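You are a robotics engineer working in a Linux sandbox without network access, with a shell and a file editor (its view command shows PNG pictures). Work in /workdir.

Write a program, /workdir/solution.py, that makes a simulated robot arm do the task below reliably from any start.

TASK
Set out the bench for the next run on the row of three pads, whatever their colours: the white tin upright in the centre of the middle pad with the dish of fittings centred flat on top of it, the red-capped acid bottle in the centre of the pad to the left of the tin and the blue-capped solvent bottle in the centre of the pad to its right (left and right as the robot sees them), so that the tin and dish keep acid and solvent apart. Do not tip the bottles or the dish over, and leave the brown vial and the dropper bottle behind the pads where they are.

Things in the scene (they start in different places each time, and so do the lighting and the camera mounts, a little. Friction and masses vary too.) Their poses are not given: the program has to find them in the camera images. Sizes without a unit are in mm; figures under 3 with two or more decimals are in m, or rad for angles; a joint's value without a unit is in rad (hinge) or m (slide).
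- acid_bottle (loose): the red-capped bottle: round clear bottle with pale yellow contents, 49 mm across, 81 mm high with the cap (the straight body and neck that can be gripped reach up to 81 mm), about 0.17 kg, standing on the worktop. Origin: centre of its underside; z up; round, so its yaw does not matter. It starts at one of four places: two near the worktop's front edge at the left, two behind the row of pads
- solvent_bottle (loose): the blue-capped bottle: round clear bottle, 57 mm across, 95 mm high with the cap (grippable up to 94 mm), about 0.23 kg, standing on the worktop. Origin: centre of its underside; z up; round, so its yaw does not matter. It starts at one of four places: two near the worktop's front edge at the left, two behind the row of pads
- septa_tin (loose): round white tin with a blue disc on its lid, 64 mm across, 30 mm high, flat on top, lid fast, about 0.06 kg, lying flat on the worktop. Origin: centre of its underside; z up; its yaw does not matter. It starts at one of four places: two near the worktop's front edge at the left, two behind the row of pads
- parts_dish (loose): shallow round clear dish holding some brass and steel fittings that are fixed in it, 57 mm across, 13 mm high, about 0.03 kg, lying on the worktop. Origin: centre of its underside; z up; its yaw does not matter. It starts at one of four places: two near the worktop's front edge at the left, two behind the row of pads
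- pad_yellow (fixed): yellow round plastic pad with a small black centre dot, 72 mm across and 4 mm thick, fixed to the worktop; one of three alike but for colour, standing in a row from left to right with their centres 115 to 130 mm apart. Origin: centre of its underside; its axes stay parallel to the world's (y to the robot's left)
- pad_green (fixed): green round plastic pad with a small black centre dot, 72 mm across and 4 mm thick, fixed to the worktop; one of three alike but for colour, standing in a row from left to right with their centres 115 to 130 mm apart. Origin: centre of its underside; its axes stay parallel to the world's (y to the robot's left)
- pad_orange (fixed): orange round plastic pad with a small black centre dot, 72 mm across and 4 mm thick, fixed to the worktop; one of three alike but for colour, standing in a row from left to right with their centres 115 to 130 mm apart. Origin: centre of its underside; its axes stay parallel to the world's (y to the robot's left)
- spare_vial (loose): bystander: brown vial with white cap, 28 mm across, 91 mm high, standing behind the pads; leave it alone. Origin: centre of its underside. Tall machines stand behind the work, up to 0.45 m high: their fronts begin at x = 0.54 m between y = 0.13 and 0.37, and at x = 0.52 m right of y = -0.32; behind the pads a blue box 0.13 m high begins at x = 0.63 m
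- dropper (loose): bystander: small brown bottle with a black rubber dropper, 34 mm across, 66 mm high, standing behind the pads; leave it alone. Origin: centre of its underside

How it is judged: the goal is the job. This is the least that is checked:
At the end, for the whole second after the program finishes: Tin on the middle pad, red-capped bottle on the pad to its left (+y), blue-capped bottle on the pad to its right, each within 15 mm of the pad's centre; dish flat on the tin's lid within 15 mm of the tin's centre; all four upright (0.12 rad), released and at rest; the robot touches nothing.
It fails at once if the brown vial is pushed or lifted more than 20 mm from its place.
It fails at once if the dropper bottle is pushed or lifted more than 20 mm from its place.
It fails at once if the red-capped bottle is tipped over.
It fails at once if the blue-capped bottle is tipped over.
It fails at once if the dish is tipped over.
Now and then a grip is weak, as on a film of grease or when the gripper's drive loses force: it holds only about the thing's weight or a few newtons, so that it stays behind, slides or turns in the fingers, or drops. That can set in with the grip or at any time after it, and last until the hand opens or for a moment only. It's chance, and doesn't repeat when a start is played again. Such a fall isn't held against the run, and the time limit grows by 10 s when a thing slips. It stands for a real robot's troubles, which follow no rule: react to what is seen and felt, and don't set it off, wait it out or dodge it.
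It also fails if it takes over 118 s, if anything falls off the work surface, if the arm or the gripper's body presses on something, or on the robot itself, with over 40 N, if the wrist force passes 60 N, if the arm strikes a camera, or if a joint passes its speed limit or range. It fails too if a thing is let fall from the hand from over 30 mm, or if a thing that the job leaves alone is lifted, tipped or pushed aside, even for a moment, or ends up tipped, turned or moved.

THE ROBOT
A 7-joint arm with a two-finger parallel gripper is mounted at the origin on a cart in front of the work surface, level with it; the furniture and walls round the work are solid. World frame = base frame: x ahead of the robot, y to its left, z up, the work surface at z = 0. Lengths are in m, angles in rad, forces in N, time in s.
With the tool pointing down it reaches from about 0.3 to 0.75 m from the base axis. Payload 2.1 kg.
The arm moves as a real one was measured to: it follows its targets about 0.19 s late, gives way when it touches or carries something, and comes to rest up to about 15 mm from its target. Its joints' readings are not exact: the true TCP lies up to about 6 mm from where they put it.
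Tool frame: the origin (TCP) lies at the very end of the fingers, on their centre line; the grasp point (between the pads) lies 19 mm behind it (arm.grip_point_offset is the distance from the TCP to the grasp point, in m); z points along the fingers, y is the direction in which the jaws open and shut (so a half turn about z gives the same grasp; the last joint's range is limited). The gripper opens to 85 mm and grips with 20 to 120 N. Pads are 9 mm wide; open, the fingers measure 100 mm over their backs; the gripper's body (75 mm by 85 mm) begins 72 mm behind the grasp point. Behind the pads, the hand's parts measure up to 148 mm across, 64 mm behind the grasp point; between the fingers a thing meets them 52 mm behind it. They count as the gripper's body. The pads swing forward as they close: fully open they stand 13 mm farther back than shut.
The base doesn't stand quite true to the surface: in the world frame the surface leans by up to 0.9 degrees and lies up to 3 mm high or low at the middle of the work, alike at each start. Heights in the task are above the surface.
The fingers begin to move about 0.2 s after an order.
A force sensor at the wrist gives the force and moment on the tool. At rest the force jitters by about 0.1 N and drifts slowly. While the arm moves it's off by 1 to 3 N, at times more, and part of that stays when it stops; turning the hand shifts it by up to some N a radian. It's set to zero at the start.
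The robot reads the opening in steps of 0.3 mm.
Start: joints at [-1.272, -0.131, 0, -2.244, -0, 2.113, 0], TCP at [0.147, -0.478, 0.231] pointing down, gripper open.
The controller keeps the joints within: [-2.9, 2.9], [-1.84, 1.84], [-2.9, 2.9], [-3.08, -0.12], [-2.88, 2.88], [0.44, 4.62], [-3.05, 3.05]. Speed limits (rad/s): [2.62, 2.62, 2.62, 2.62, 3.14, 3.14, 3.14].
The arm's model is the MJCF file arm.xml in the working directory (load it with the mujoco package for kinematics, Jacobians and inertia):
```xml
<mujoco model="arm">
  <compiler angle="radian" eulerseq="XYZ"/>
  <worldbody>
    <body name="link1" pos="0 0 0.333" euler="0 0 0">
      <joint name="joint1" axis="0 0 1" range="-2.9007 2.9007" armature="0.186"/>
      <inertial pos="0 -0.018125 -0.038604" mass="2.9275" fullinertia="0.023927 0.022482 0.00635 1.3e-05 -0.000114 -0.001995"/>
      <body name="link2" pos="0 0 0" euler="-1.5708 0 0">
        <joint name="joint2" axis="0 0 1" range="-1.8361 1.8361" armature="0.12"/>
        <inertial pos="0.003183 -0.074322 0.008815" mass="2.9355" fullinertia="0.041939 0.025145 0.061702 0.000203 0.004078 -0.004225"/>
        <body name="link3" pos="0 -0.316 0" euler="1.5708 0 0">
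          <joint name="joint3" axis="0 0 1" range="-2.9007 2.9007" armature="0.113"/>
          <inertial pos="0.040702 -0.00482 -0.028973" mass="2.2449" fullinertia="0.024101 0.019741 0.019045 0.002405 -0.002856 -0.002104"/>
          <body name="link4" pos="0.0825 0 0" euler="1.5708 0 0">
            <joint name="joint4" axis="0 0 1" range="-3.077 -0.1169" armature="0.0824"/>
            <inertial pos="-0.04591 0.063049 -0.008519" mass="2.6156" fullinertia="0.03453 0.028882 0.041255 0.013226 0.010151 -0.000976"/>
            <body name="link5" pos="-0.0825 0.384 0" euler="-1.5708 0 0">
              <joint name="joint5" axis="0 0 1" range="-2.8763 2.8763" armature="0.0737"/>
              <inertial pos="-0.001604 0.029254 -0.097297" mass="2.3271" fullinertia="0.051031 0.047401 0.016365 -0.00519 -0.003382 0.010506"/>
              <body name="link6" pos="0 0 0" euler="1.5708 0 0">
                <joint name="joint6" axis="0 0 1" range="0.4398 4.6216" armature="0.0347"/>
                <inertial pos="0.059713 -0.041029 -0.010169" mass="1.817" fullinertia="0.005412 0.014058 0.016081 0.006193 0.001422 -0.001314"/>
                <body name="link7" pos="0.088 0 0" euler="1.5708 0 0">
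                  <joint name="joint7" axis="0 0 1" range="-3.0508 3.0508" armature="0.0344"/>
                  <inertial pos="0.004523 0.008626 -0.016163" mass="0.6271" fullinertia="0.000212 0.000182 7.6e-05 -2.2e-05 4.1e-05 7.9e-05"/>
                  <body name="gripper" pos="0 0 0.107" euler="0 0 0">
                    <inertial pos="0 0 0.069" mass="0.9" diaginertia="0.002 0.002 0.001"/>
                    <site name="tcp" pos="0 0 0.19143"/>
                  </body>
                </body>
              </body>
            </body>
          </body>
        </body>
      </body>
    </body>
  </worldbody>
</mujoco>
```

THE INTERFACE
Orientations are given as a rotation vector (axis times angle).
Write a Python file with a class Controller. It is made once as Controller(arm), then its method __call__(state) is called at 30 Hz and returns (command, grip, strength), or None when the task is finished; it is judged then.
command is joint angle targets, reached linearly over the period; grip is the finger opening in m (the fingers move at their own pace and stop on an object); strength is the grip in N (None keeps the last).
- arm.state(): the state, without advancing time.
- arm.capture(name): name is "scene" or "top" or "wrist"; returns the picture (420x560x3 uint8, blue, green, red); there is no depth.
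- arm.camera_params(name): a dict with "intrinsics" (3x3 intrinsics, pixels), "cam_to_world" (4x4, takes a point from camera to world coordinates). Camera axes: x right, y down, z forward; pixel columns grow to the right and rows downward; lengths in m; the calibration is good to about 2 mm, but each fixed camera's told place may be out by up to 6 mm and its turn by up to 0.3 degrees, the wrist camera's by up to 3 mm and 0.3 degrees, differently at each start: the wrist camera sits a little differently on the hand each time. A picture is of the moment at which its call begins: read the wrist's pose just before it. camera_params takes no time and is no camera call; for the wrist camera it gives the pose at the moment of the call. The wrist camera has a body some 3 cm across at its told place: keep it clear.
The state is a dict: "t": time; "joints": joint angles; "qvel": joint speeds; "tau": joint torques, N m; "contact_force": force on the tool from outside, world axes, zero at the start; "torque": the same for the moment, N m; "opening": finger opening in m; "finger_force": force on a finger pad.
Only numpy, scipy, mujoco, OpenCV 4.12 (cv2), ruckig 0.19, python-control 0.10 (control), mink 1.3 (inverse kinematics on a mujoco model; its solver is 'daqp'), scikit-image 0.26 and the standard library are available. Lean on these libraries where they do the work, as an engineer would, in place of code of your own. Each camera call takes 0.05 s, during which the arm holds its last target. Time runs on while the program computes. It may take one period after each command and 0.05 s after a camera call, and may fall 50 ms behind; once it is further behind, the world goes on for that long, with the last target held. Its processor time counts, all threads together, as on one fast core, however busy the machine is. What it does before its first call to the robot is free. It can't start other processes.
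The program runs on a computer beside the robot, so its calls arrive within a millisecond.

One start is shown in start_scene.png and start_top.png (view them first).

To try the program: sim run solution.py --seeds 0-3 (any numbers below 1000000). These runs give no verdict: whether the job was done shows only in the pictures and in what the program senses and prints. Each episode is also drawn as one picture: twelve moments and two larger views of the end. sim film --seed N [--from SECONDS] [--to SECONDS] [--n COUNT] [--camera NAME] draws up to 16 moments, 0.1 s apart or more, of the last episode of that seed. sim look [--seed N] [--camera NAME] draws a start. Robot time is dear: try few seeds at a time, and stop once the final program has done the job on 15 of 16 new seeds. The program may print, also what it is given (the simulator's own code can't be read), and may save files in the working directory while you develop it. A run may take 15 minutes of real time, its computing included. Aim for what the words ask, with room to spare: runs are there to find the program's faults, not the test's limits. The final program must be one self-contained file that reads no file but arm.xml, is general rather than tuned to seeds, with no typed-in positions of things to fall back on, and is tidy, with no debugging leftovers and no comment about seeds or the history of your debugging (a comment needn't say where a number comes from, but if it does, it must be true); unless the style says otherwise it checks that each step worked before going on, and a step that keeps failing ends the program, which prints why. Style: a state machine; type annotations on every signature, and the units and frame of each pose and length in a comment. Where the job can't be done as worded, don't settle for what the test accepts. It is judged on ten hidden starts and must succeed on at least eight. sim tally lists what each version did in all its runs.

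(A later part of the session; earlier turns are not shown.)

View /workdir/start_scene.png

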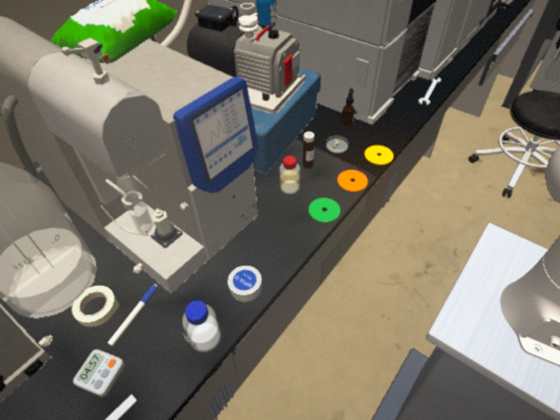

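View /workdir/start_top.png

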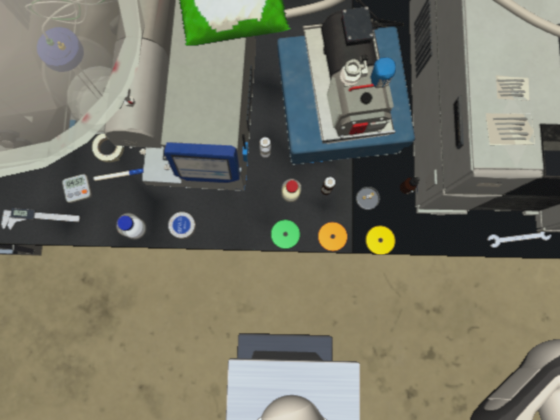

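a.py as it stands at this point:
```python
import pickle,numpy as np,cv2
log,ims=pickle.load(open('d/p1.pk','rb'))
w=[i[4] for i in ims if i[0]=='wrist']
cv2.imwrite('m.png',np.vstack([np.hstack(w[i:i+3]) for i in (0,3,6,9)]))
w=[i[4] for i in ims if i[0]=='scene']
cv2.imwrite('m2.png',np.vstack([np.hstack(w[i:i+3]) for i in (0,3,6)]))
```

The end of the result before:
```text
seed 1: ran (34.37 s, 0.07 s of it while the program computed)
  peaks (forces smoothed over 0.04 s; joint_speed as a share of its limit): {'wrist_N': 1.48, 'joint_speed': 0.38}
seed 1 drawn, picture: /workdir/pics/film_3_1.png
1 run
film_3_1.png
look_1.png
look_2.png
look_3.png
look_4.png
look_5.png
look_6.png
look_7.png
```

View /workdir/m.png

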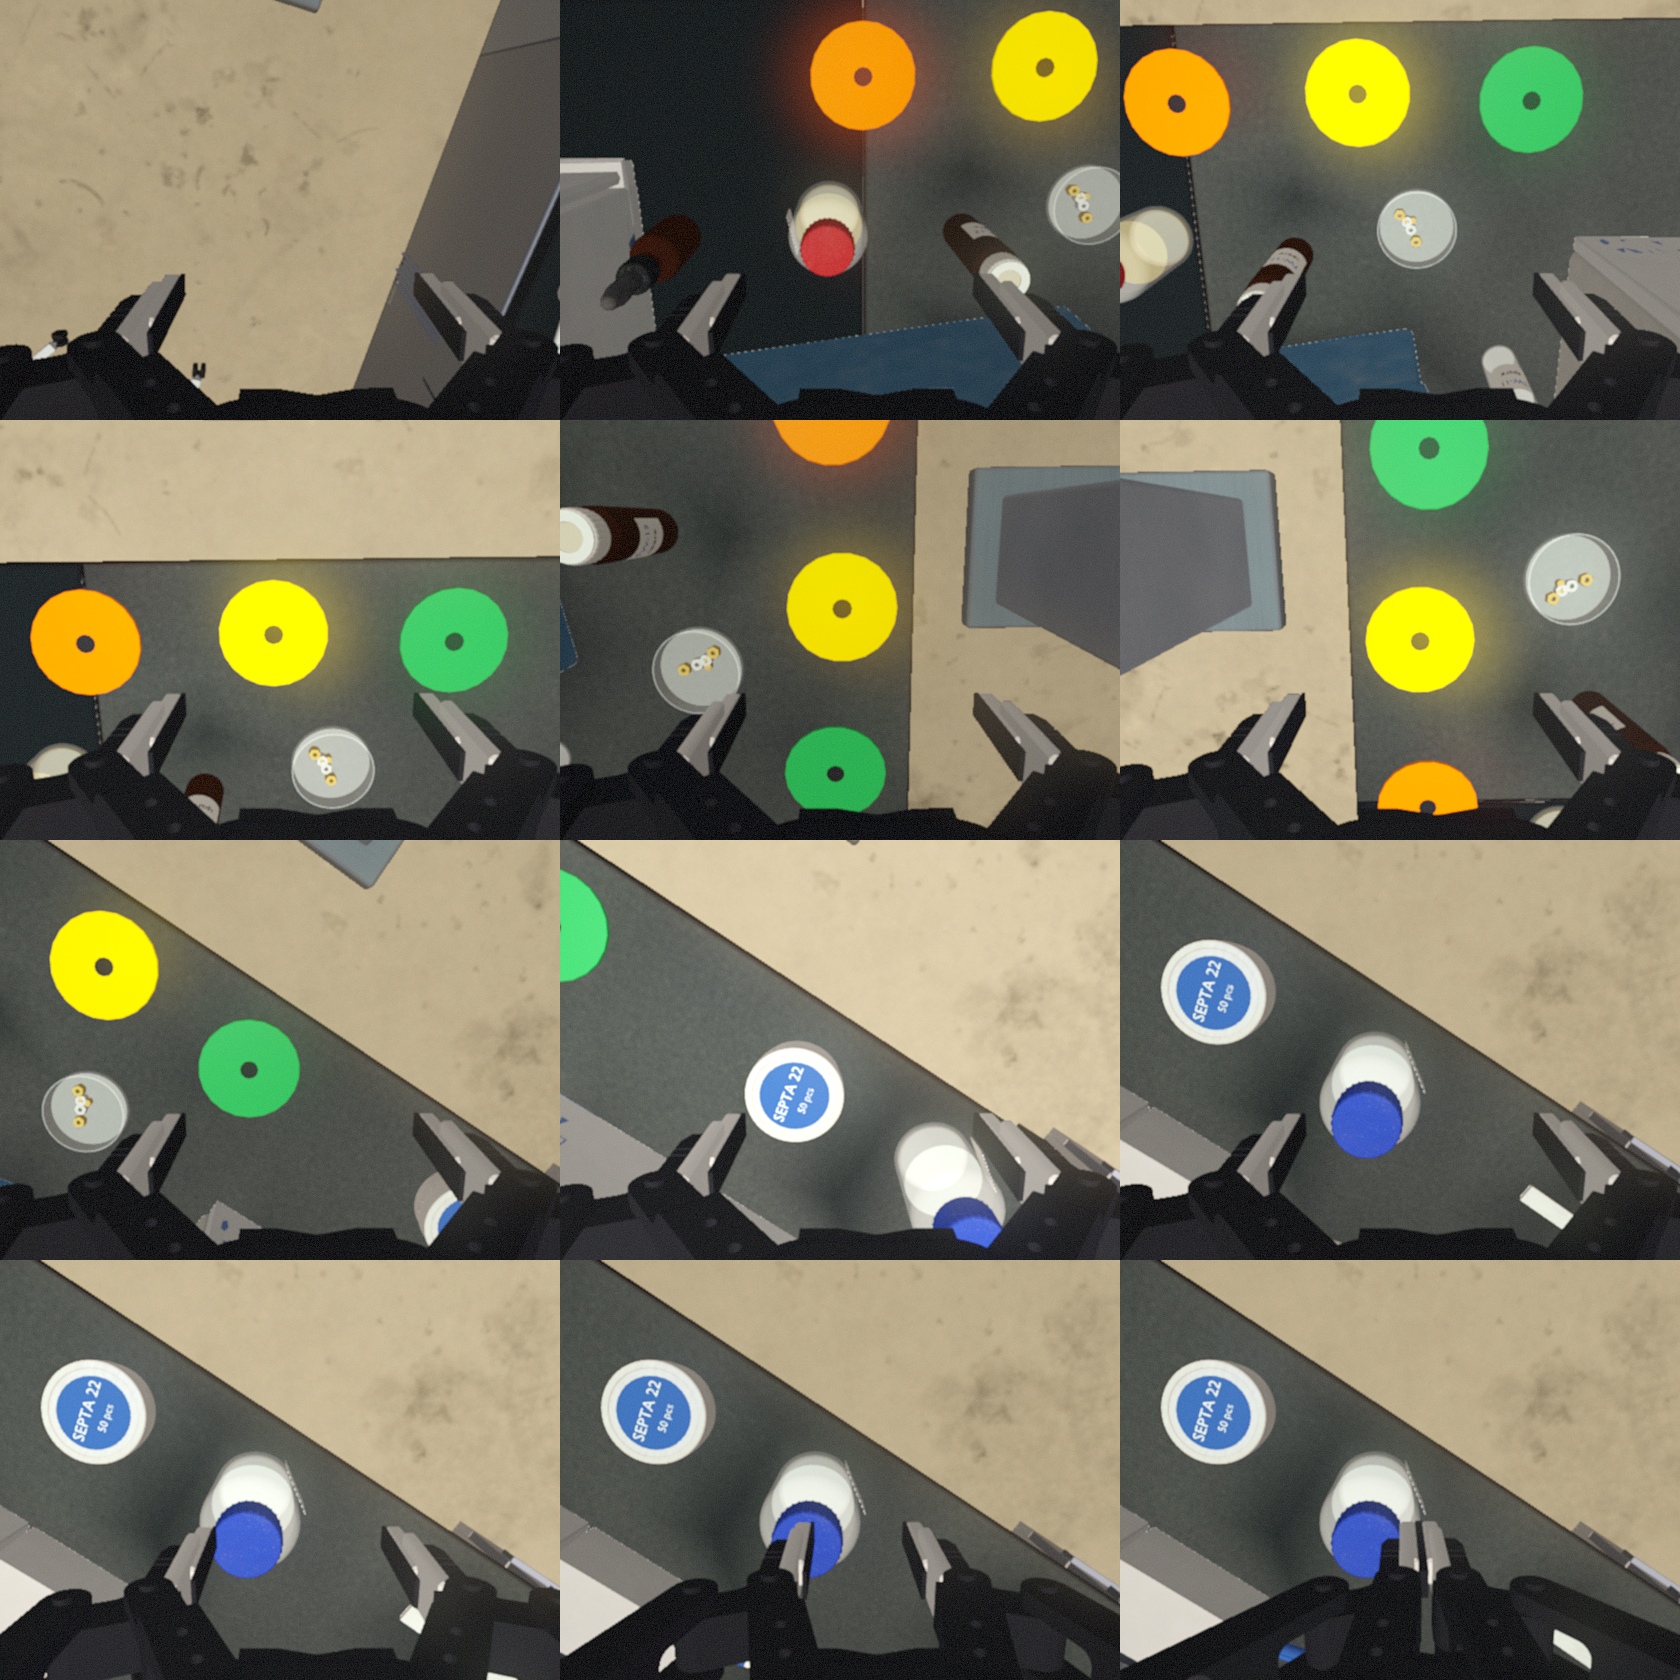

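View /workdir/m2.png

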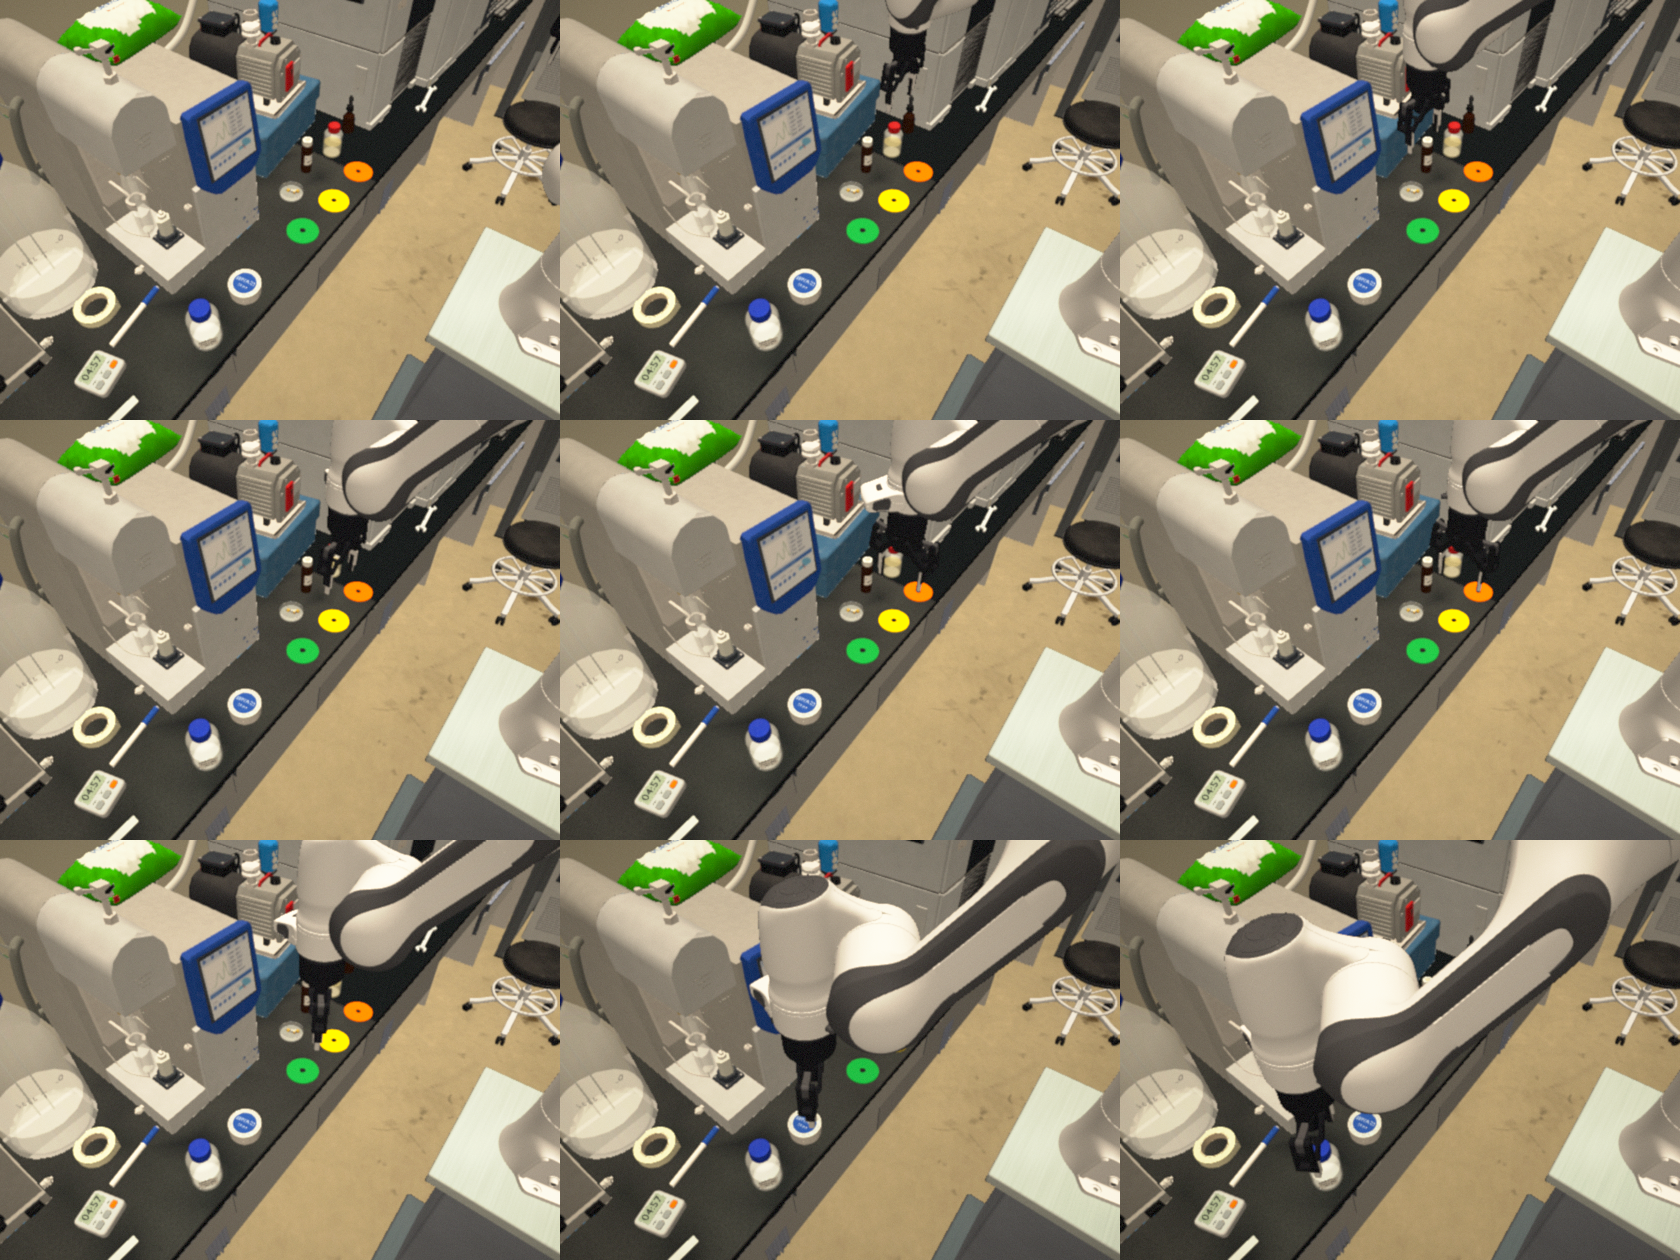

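```bash
cd /workdir; cat > a.py <<'E'
import pickle,numpy as np,cv2,mujoco
import matplotlib; matplotlib.use('Agg'); import matplotlib.pyplot as plt
log,ims=pickle.load(open('d/p1.pk','rb'))
m=mujoco.MjModel.from_xml_path('arm.xml');d=mujoco.MjData(m)
def fk(q):
    d.qpos[:]=q;mujoco.mj_kinematics(m,d);return d.site_xpos[0].copy()
t=np.array([l[0]['t'] for l in log]);q=np.array([l[0]['joints'] for l in log]);qd=np.array([l[2] for l in log]);b=np.array([l[3] for l in log])
P=np.array([fk(x) for x in q]);Pd=np.array([l[1][:3] for l in log])
f,a=plt.subplots(6,1,figsize=(20,16))
sh=lambda x,n=6:np.vstack([x[:1]]*n+[x[:-n]])
a[0].plot(t,(P-sh(Pd))*1e3);a[1].plot(t,(sh(qd+b)-q)*1e3);a[1].legend(list('1234567'));a[2].plot(t,b*1e3);a[3].plot(t,[l[0]['contact_force'] for l in log]);a[4].plot(t,[l[0]['qvel'] for l in log]);a[5].plot(t,[l[0]['opening'] for l in log])
for x in a:x.grid()
plt.tight_layout();plt.savefig('m.png',dpi=90)
w=[i[4] for i in ims if i[0]=='wrist']
cv2.imwrite('m2.png',np.vstack([cv2.resize(x[250:370,100:520],None,fx=4,fy=4,interpolation=cv2.INTER_CUBIC) for x in (w[0],cv2.imread('pics/look_7.png'),w[11])]))
E
python a.py
```

View /workdir/m.png

View /workdir/m2.png

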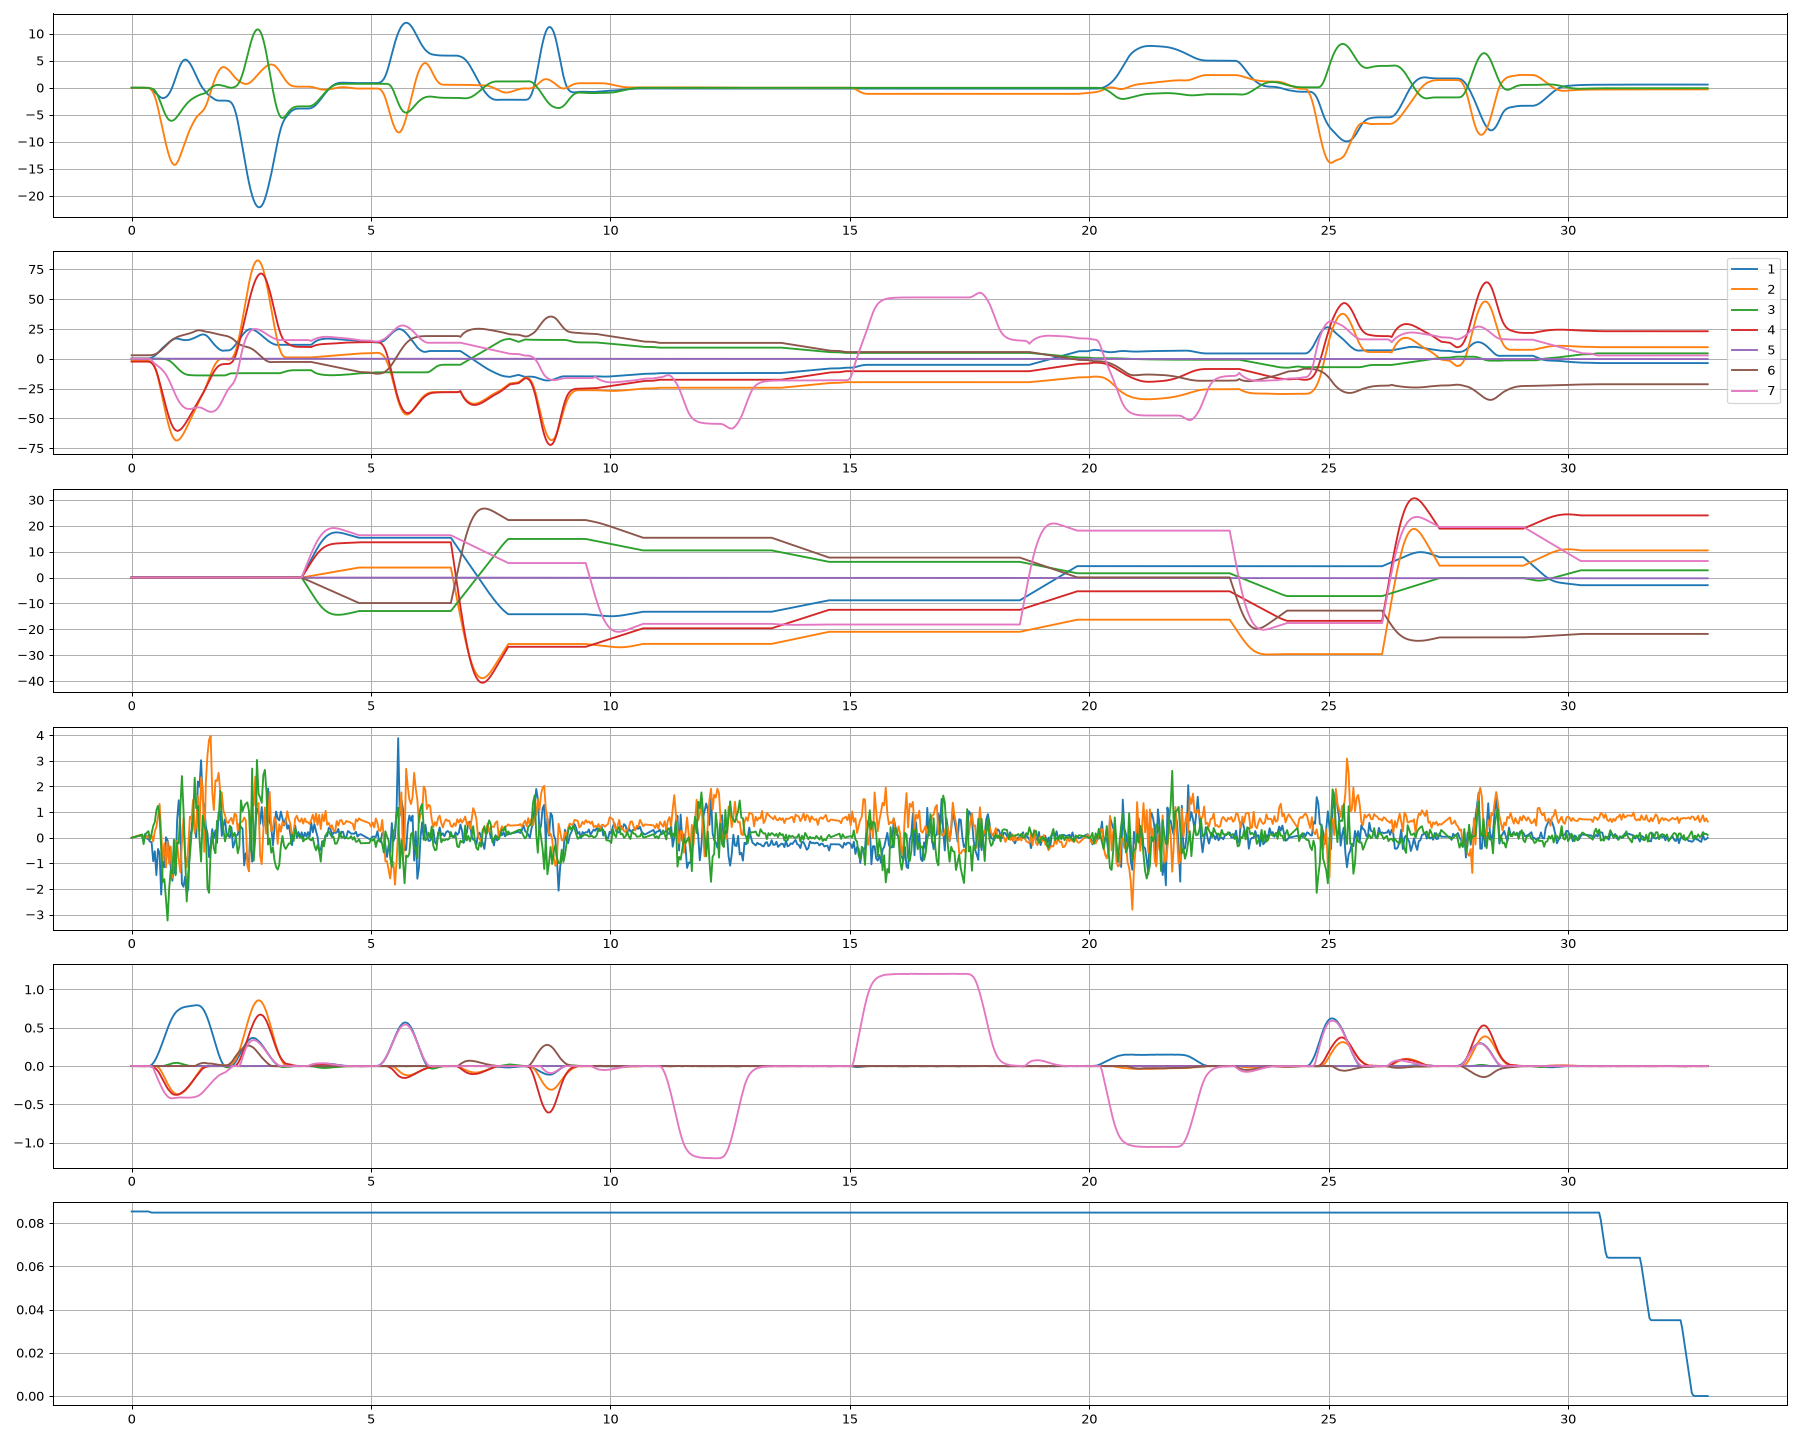

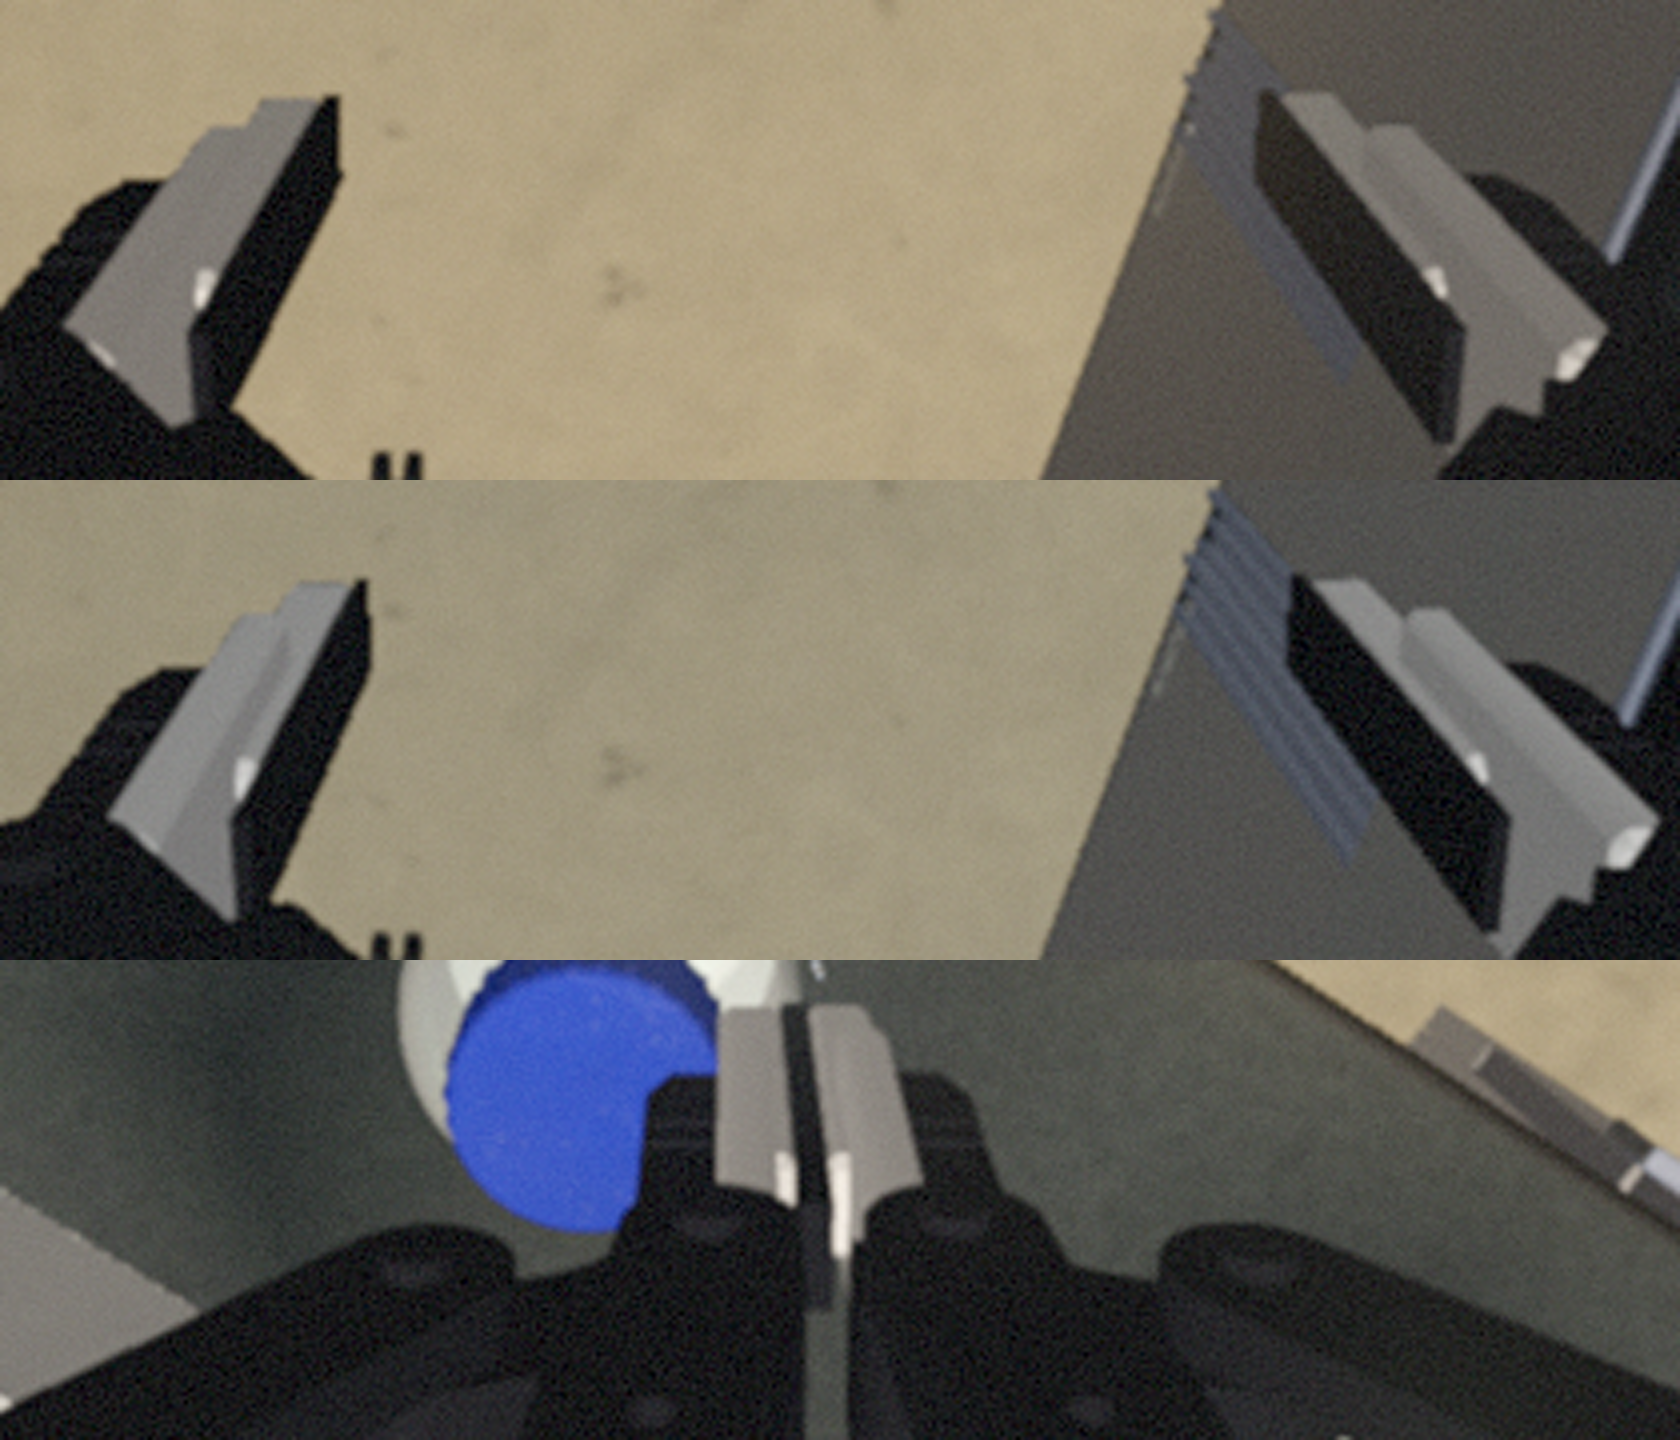

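```bash
cd /workdir; cat > a.py <<'E'
import pickle,numpy as np,cv2,mujoco
np.set_printoptions(precision=4,suppress=True,linewidth=150)
import matplotlib; matplotlib.use('Agg'); import matplotlib.pyplot as plt
log,ims=pickle.load(open('d/p1.pk','rb'))
t=np.array([l[0]['t'] for l in log]);q=np.array([l[0]['joints'] for l in log]);v=np.array([l[0]['qvel'] for l in log]);u=np.array([l[2]+l[3] for l in log])
a=np.gradient(v,t,axis=0)
f,ax=plt.subplots(2,4,figsize=(20,10));ax=ax.ravel()
for j in range(7):
  for n in (1,2,3):
    e=(np.vstack([u[:1]]*n+[u[:-n]])-q)[:,j];k=abs(v[:,j])>0.01
    if k.sum()<10: continue
    A=np.c_[v[:,j],np.sign(v[:,j]),np.ones(len(t)),a[:,j]]
    c=np.linalg.lstsq(A[k],e[k])[0];print(j+1,n,c,(A[k]@c-e[k]).std())
    if n==1: ax[j].plot(v[:,j],e-c[0]*v[:,j]-c[3]*a[:,j],'.-')
plt.savefig('m.png',dpi=80)
from scipy.optimize import least_squares
# circle fits
def fit(im,p,mask,z):
    K=p['intrinsics'];C=p['cam_to_world'];out=[]
    for c in cv2.findContours(mask.astype('u1'),cv2.RETR_EXTERNAL,cv2.CHAIN_APPROX_NONE)[0]:
        if cv2.contourArea(c)<600: continue
        c=c[:,0].astype(float);r=np.c_[c,np.ones(len(c))]@np.linalg.inv(K).T@C[:3,:3].T
        P=C[:3,3]+r*((z-C[2,3])/r[:,2:]);P=P[:,:2]
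        s=least_squares(lambda x:np.linalg.norm(P-x[:2],axis=1)-x[2],[*P.mean(0),.03],loss='cauchy',f_scale=.0005)
        if np.median(abs(s.fun))<.0006: out.append(np.r_[s.x[:2],s.x[2]*2+(C[2,3]-z)/K[0,0]]*1e3)
    return out
for k,(n,st,T,p,im) in enumerate(ims):
    if n=='scene' or (n=='top' and k):continue
    h=cv2.cvtColor(im,cv2.COLOR_BGR2HSV).astype(int);H,S,V=h.transpose(2,0,1)
    if n=='top': pass
    print(k,n,T[:3,3],'\n  pad',fit(im,p,(S>130)&(V>150)&(H>8)&(H<80),.004),'\n  red',fit(im,p,(S>130)&(V>170)&((H<6)|(H>170)),.081),'\n  blue',fit(im,p,(S>130)&(V>165)&(H>110)&(H<130),.095),'\n  tin',fit(im,p,(S>100)&(V>150)&(H>100)&(H<111),.03),fit(im,p,(S<40)&(V>220),.03))
E
python a.py
```

View /workdir/m.png

```text
1 1 [ 0.1683  0.0115 -0.0004  0.0173] 0.0054386965984231875
1 2 [ 0.1412  0.0108 -0.0009  0.0125] 0.0048628491956016415
1 3 [ 0.1124  0.0104 -0.0014  0.0083] 0.004721954722701024
2 1 [ 0.2209  0.0225 -0.0094  0.0289] 0.004271224239634683
2 2 [ 0.2024  0.0206 -0.0105  0.0222] 0.0029435751058686623
2 3 [ 0.1806  0.0191 -0.0114  0.0158] 0.0027107838254227055
3 1 [-0.2364  0.0109 -0.005   0.023 ] 0.007613692821819831
3 2 [-0.236   0.0107 -0.0049  0.0224] 0.007423176345914761
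3 3 [-0.2357  0.0105 -0.0049  0.0218] 0.007224814816209266
4 1 [ 0.2181  0.0262 -0.0041  0.0233] 0.005117383575543671
4 2 [ 0.1983  0.0242 -0.0043  0.0166] 0.0041523539777150184
4 3 [ 0.1747  0.0225 -0.0045  0.0103] 0.004098817703268989
6 1 [ 0.164   0.02   -0.0014  0.0183] 0.007962918450943301
6 2 [ 0.1413  0.0196 -0.0016  0.0131] 0.007938642592458038
6 3 [ 0.1149  0.0194 -0.0016  0.0085] 0.007901170237250487
7 1 [ 0.194   0.0172 -0.0016  0.0124] 0.005147111965708839
7 2 [ 0.1617  0.0171 -0.0015  0.0069] 0.004719324600984227
7 3 [ 0.1289  0.017  -0.0015  0.0022] 0.004661211683481222
0 top [ 0.1472 -0.4778  0.2303] 
  pad [array([458.2777, -11.9891,  73.9719]), array([ 462.1987, -134.8057,   72.933 ])] 
  red [] 
  blue [] 
  tin [] []
2 wrist [ 0.1472 -0.4778  0.2303] 
  pad [] 
  red [] 
  blue [] 
  tin [] []
3 wrist [ 0.5509 -0.1602  0.1507] 
  pad [array([ 469.658 , -153.7543,   71.8269]), array([463.9176, -31.7721,  71.4949])] 
  red [array([ 567.4711, -176.4609,   29.2968])] 
  blue [] 
  tin [] []
6 wrist [0.5378 0.0092 0.1512] 
  pad [array([ 473.7156, -152.551 ,   72.9118]), array([472.6039,  90.2215,  70.9542]), array([467.7152, -28.5192,  72.5215])] 
  red [] 
  blue [] 
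  tin [] []
9 wrist [ 0.4599 -0.013   0.12  ] 
  pad [array([ 473.2978, -149.9143,   72.781 ]), array([471.0259,  92.4566,  70.9802]), array([466.6212, -26.1039,  72.2834])] 
  red [] 
  blue [] 
  tin [] []
12 wrist [ 0.4598 -0.013   0.12  ] 
  pad [array([472.311 ,  94.9383,  70.1752]), array([467.6339, -23.7524,  71.8434]), array([ 473.9381, -146.6916,   71.508 ])] 
  red [] 
  blue [] 
  tin [] []
15 wrist [ 0.4598 -0.0141  0.12  ] 
  pad [array([ 470.4472, -148.217 ,   71.8145]), array([464.2078, -25.1099,  72.438 ]), array([468.7578,  93.5482,  70.7949])] 
  red [] 
  blue [] 
  tin [] []
18 wrist [0.4395 0.1075 0.1404] 
  pad [array([475.5456,  94.8949,  71.472 ]), array([470.9911, -24.9176,  72.8913])] 
  red [] 
  blue [] 
  tin [] []
21 wrist [0.4317 0.3014 0.1382] 
  pad [array([479.9773,  95.9643,  71.9674])] 
  red [] 
  blue [] 
  tin [array([480.3734, 287.5507,  44.6771])] [array([480.2046, 287.4375,  64.3422])]
24 wrist [0.4405 0.4096 0.1398] 
  pad [] 
  red [] 
  blue [array([477.1414, 402.808 ,  35.728 ])] 
  tin [array([482.5879, 287.0349,  45.2501])] [array([482.5052, 286.9982,  63.6381])]
27 wrist [0.4406 0.4097 0.1399] 
  pad [] 
  red [] 
  blue [array([477.0869, 402.7773,  35.9949])] 
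  tin [array([482.5949, 287.0242,  45.2196])] [array([476.2417, 401.7122,  52.509 ]), array([482.4897, 287.036 ,  64.005 ])]
28 wrist [0.4406 0.4097 0.1399] 
  pad [] 
  red [] 
  blue [array([477.071 , 402.8301,  35.5246])] 
  tin [array([482.5961, 287.033 ,  45.2657])] [array([482.5459, 287.0057,  63.4993])]
29 wrist [0.4406 0.4097 0.1399] 
  pad [] 
  red [] 
  blue [array([477.1328, 402.6467,  35.4659])] 
  tin [array([482.598 , 287.0113,  45.2706])] [array([482.5357, 286.9893,  63.4712])]
```

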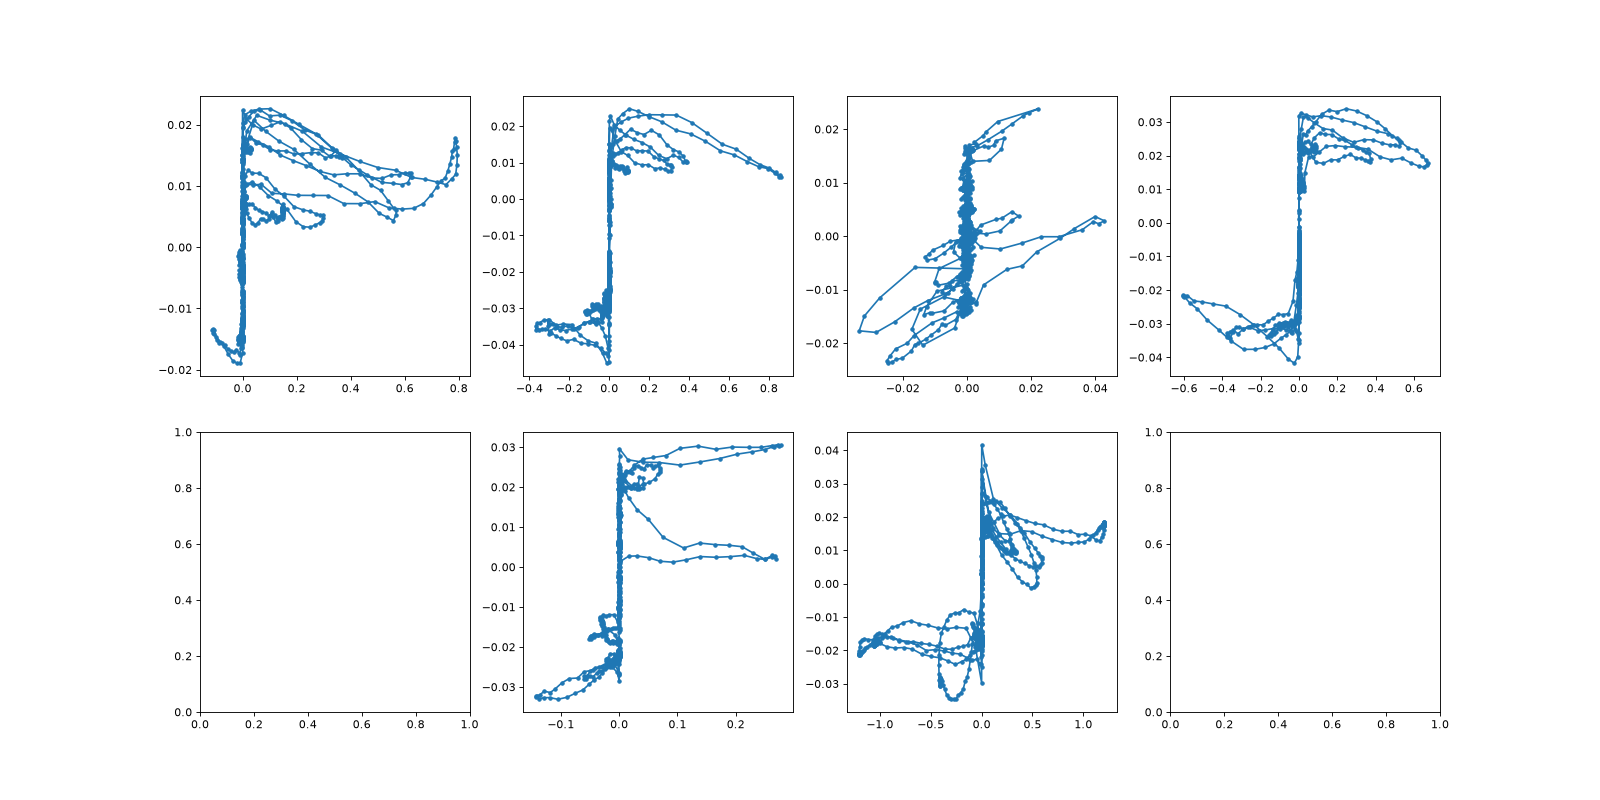

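```bash
cd /workdir; for s in $(seq 6 29); do sim look --seed $s --camera top >/dev/null; done; ls pics | tail -40 | tr '\n' ' '; cat > a.py <<'E'
import pickle,numpy as np,cv2
log,ims=pickle.load(open('d/p1.pk','rb'))
w=[i[4] for i in ims if i[0]=='wrist']
def cr(k,u,v):return cv2.resize(w[k][v-70:v+70,u-70:u+70],None,fx=4,fy=4,interpolation=cv2.INTER_CUBIC)
cv2.imwrite('m.png',np.vstack([np.hstack([cr(2,297,229),cr(5,452,160),cr(6,85,270)]),np.hstack([cr(1,268,232),cr(8,250,258),cr(7,235,252)])]))
ims=[cv2.imread(f'pics/look_{i}.png') for i in range(8,32)]
c=[cv2.resize(i[140:270,90:450],None,fx=1.6,fy=1.6,interpolation=cv2.INTER_CUBIC) for i in ims]
cv2.imwrite('m2.png',np.vstack([np.hstack(c[i:i+3]) for i in range(0,24,3)]))
E
python a.py
```

View /workdir/m.png

View /workdir/m2.png

```text
film_3_1.png look_1.png look_10.png look_11.png look_12.png look_13.png look_14.png look_15.png look_16.png look_17.png look_18.png look_19.png look_2.png look_20.png look_21.png look_22.png look_23.png look_24.png look_25.png look_26.png look_27.png look_28.png look_29.png look_3.png look_30.png look_31.png look_4.png look_5.png look_6.png look_7.png look_8.png look_9.png
```

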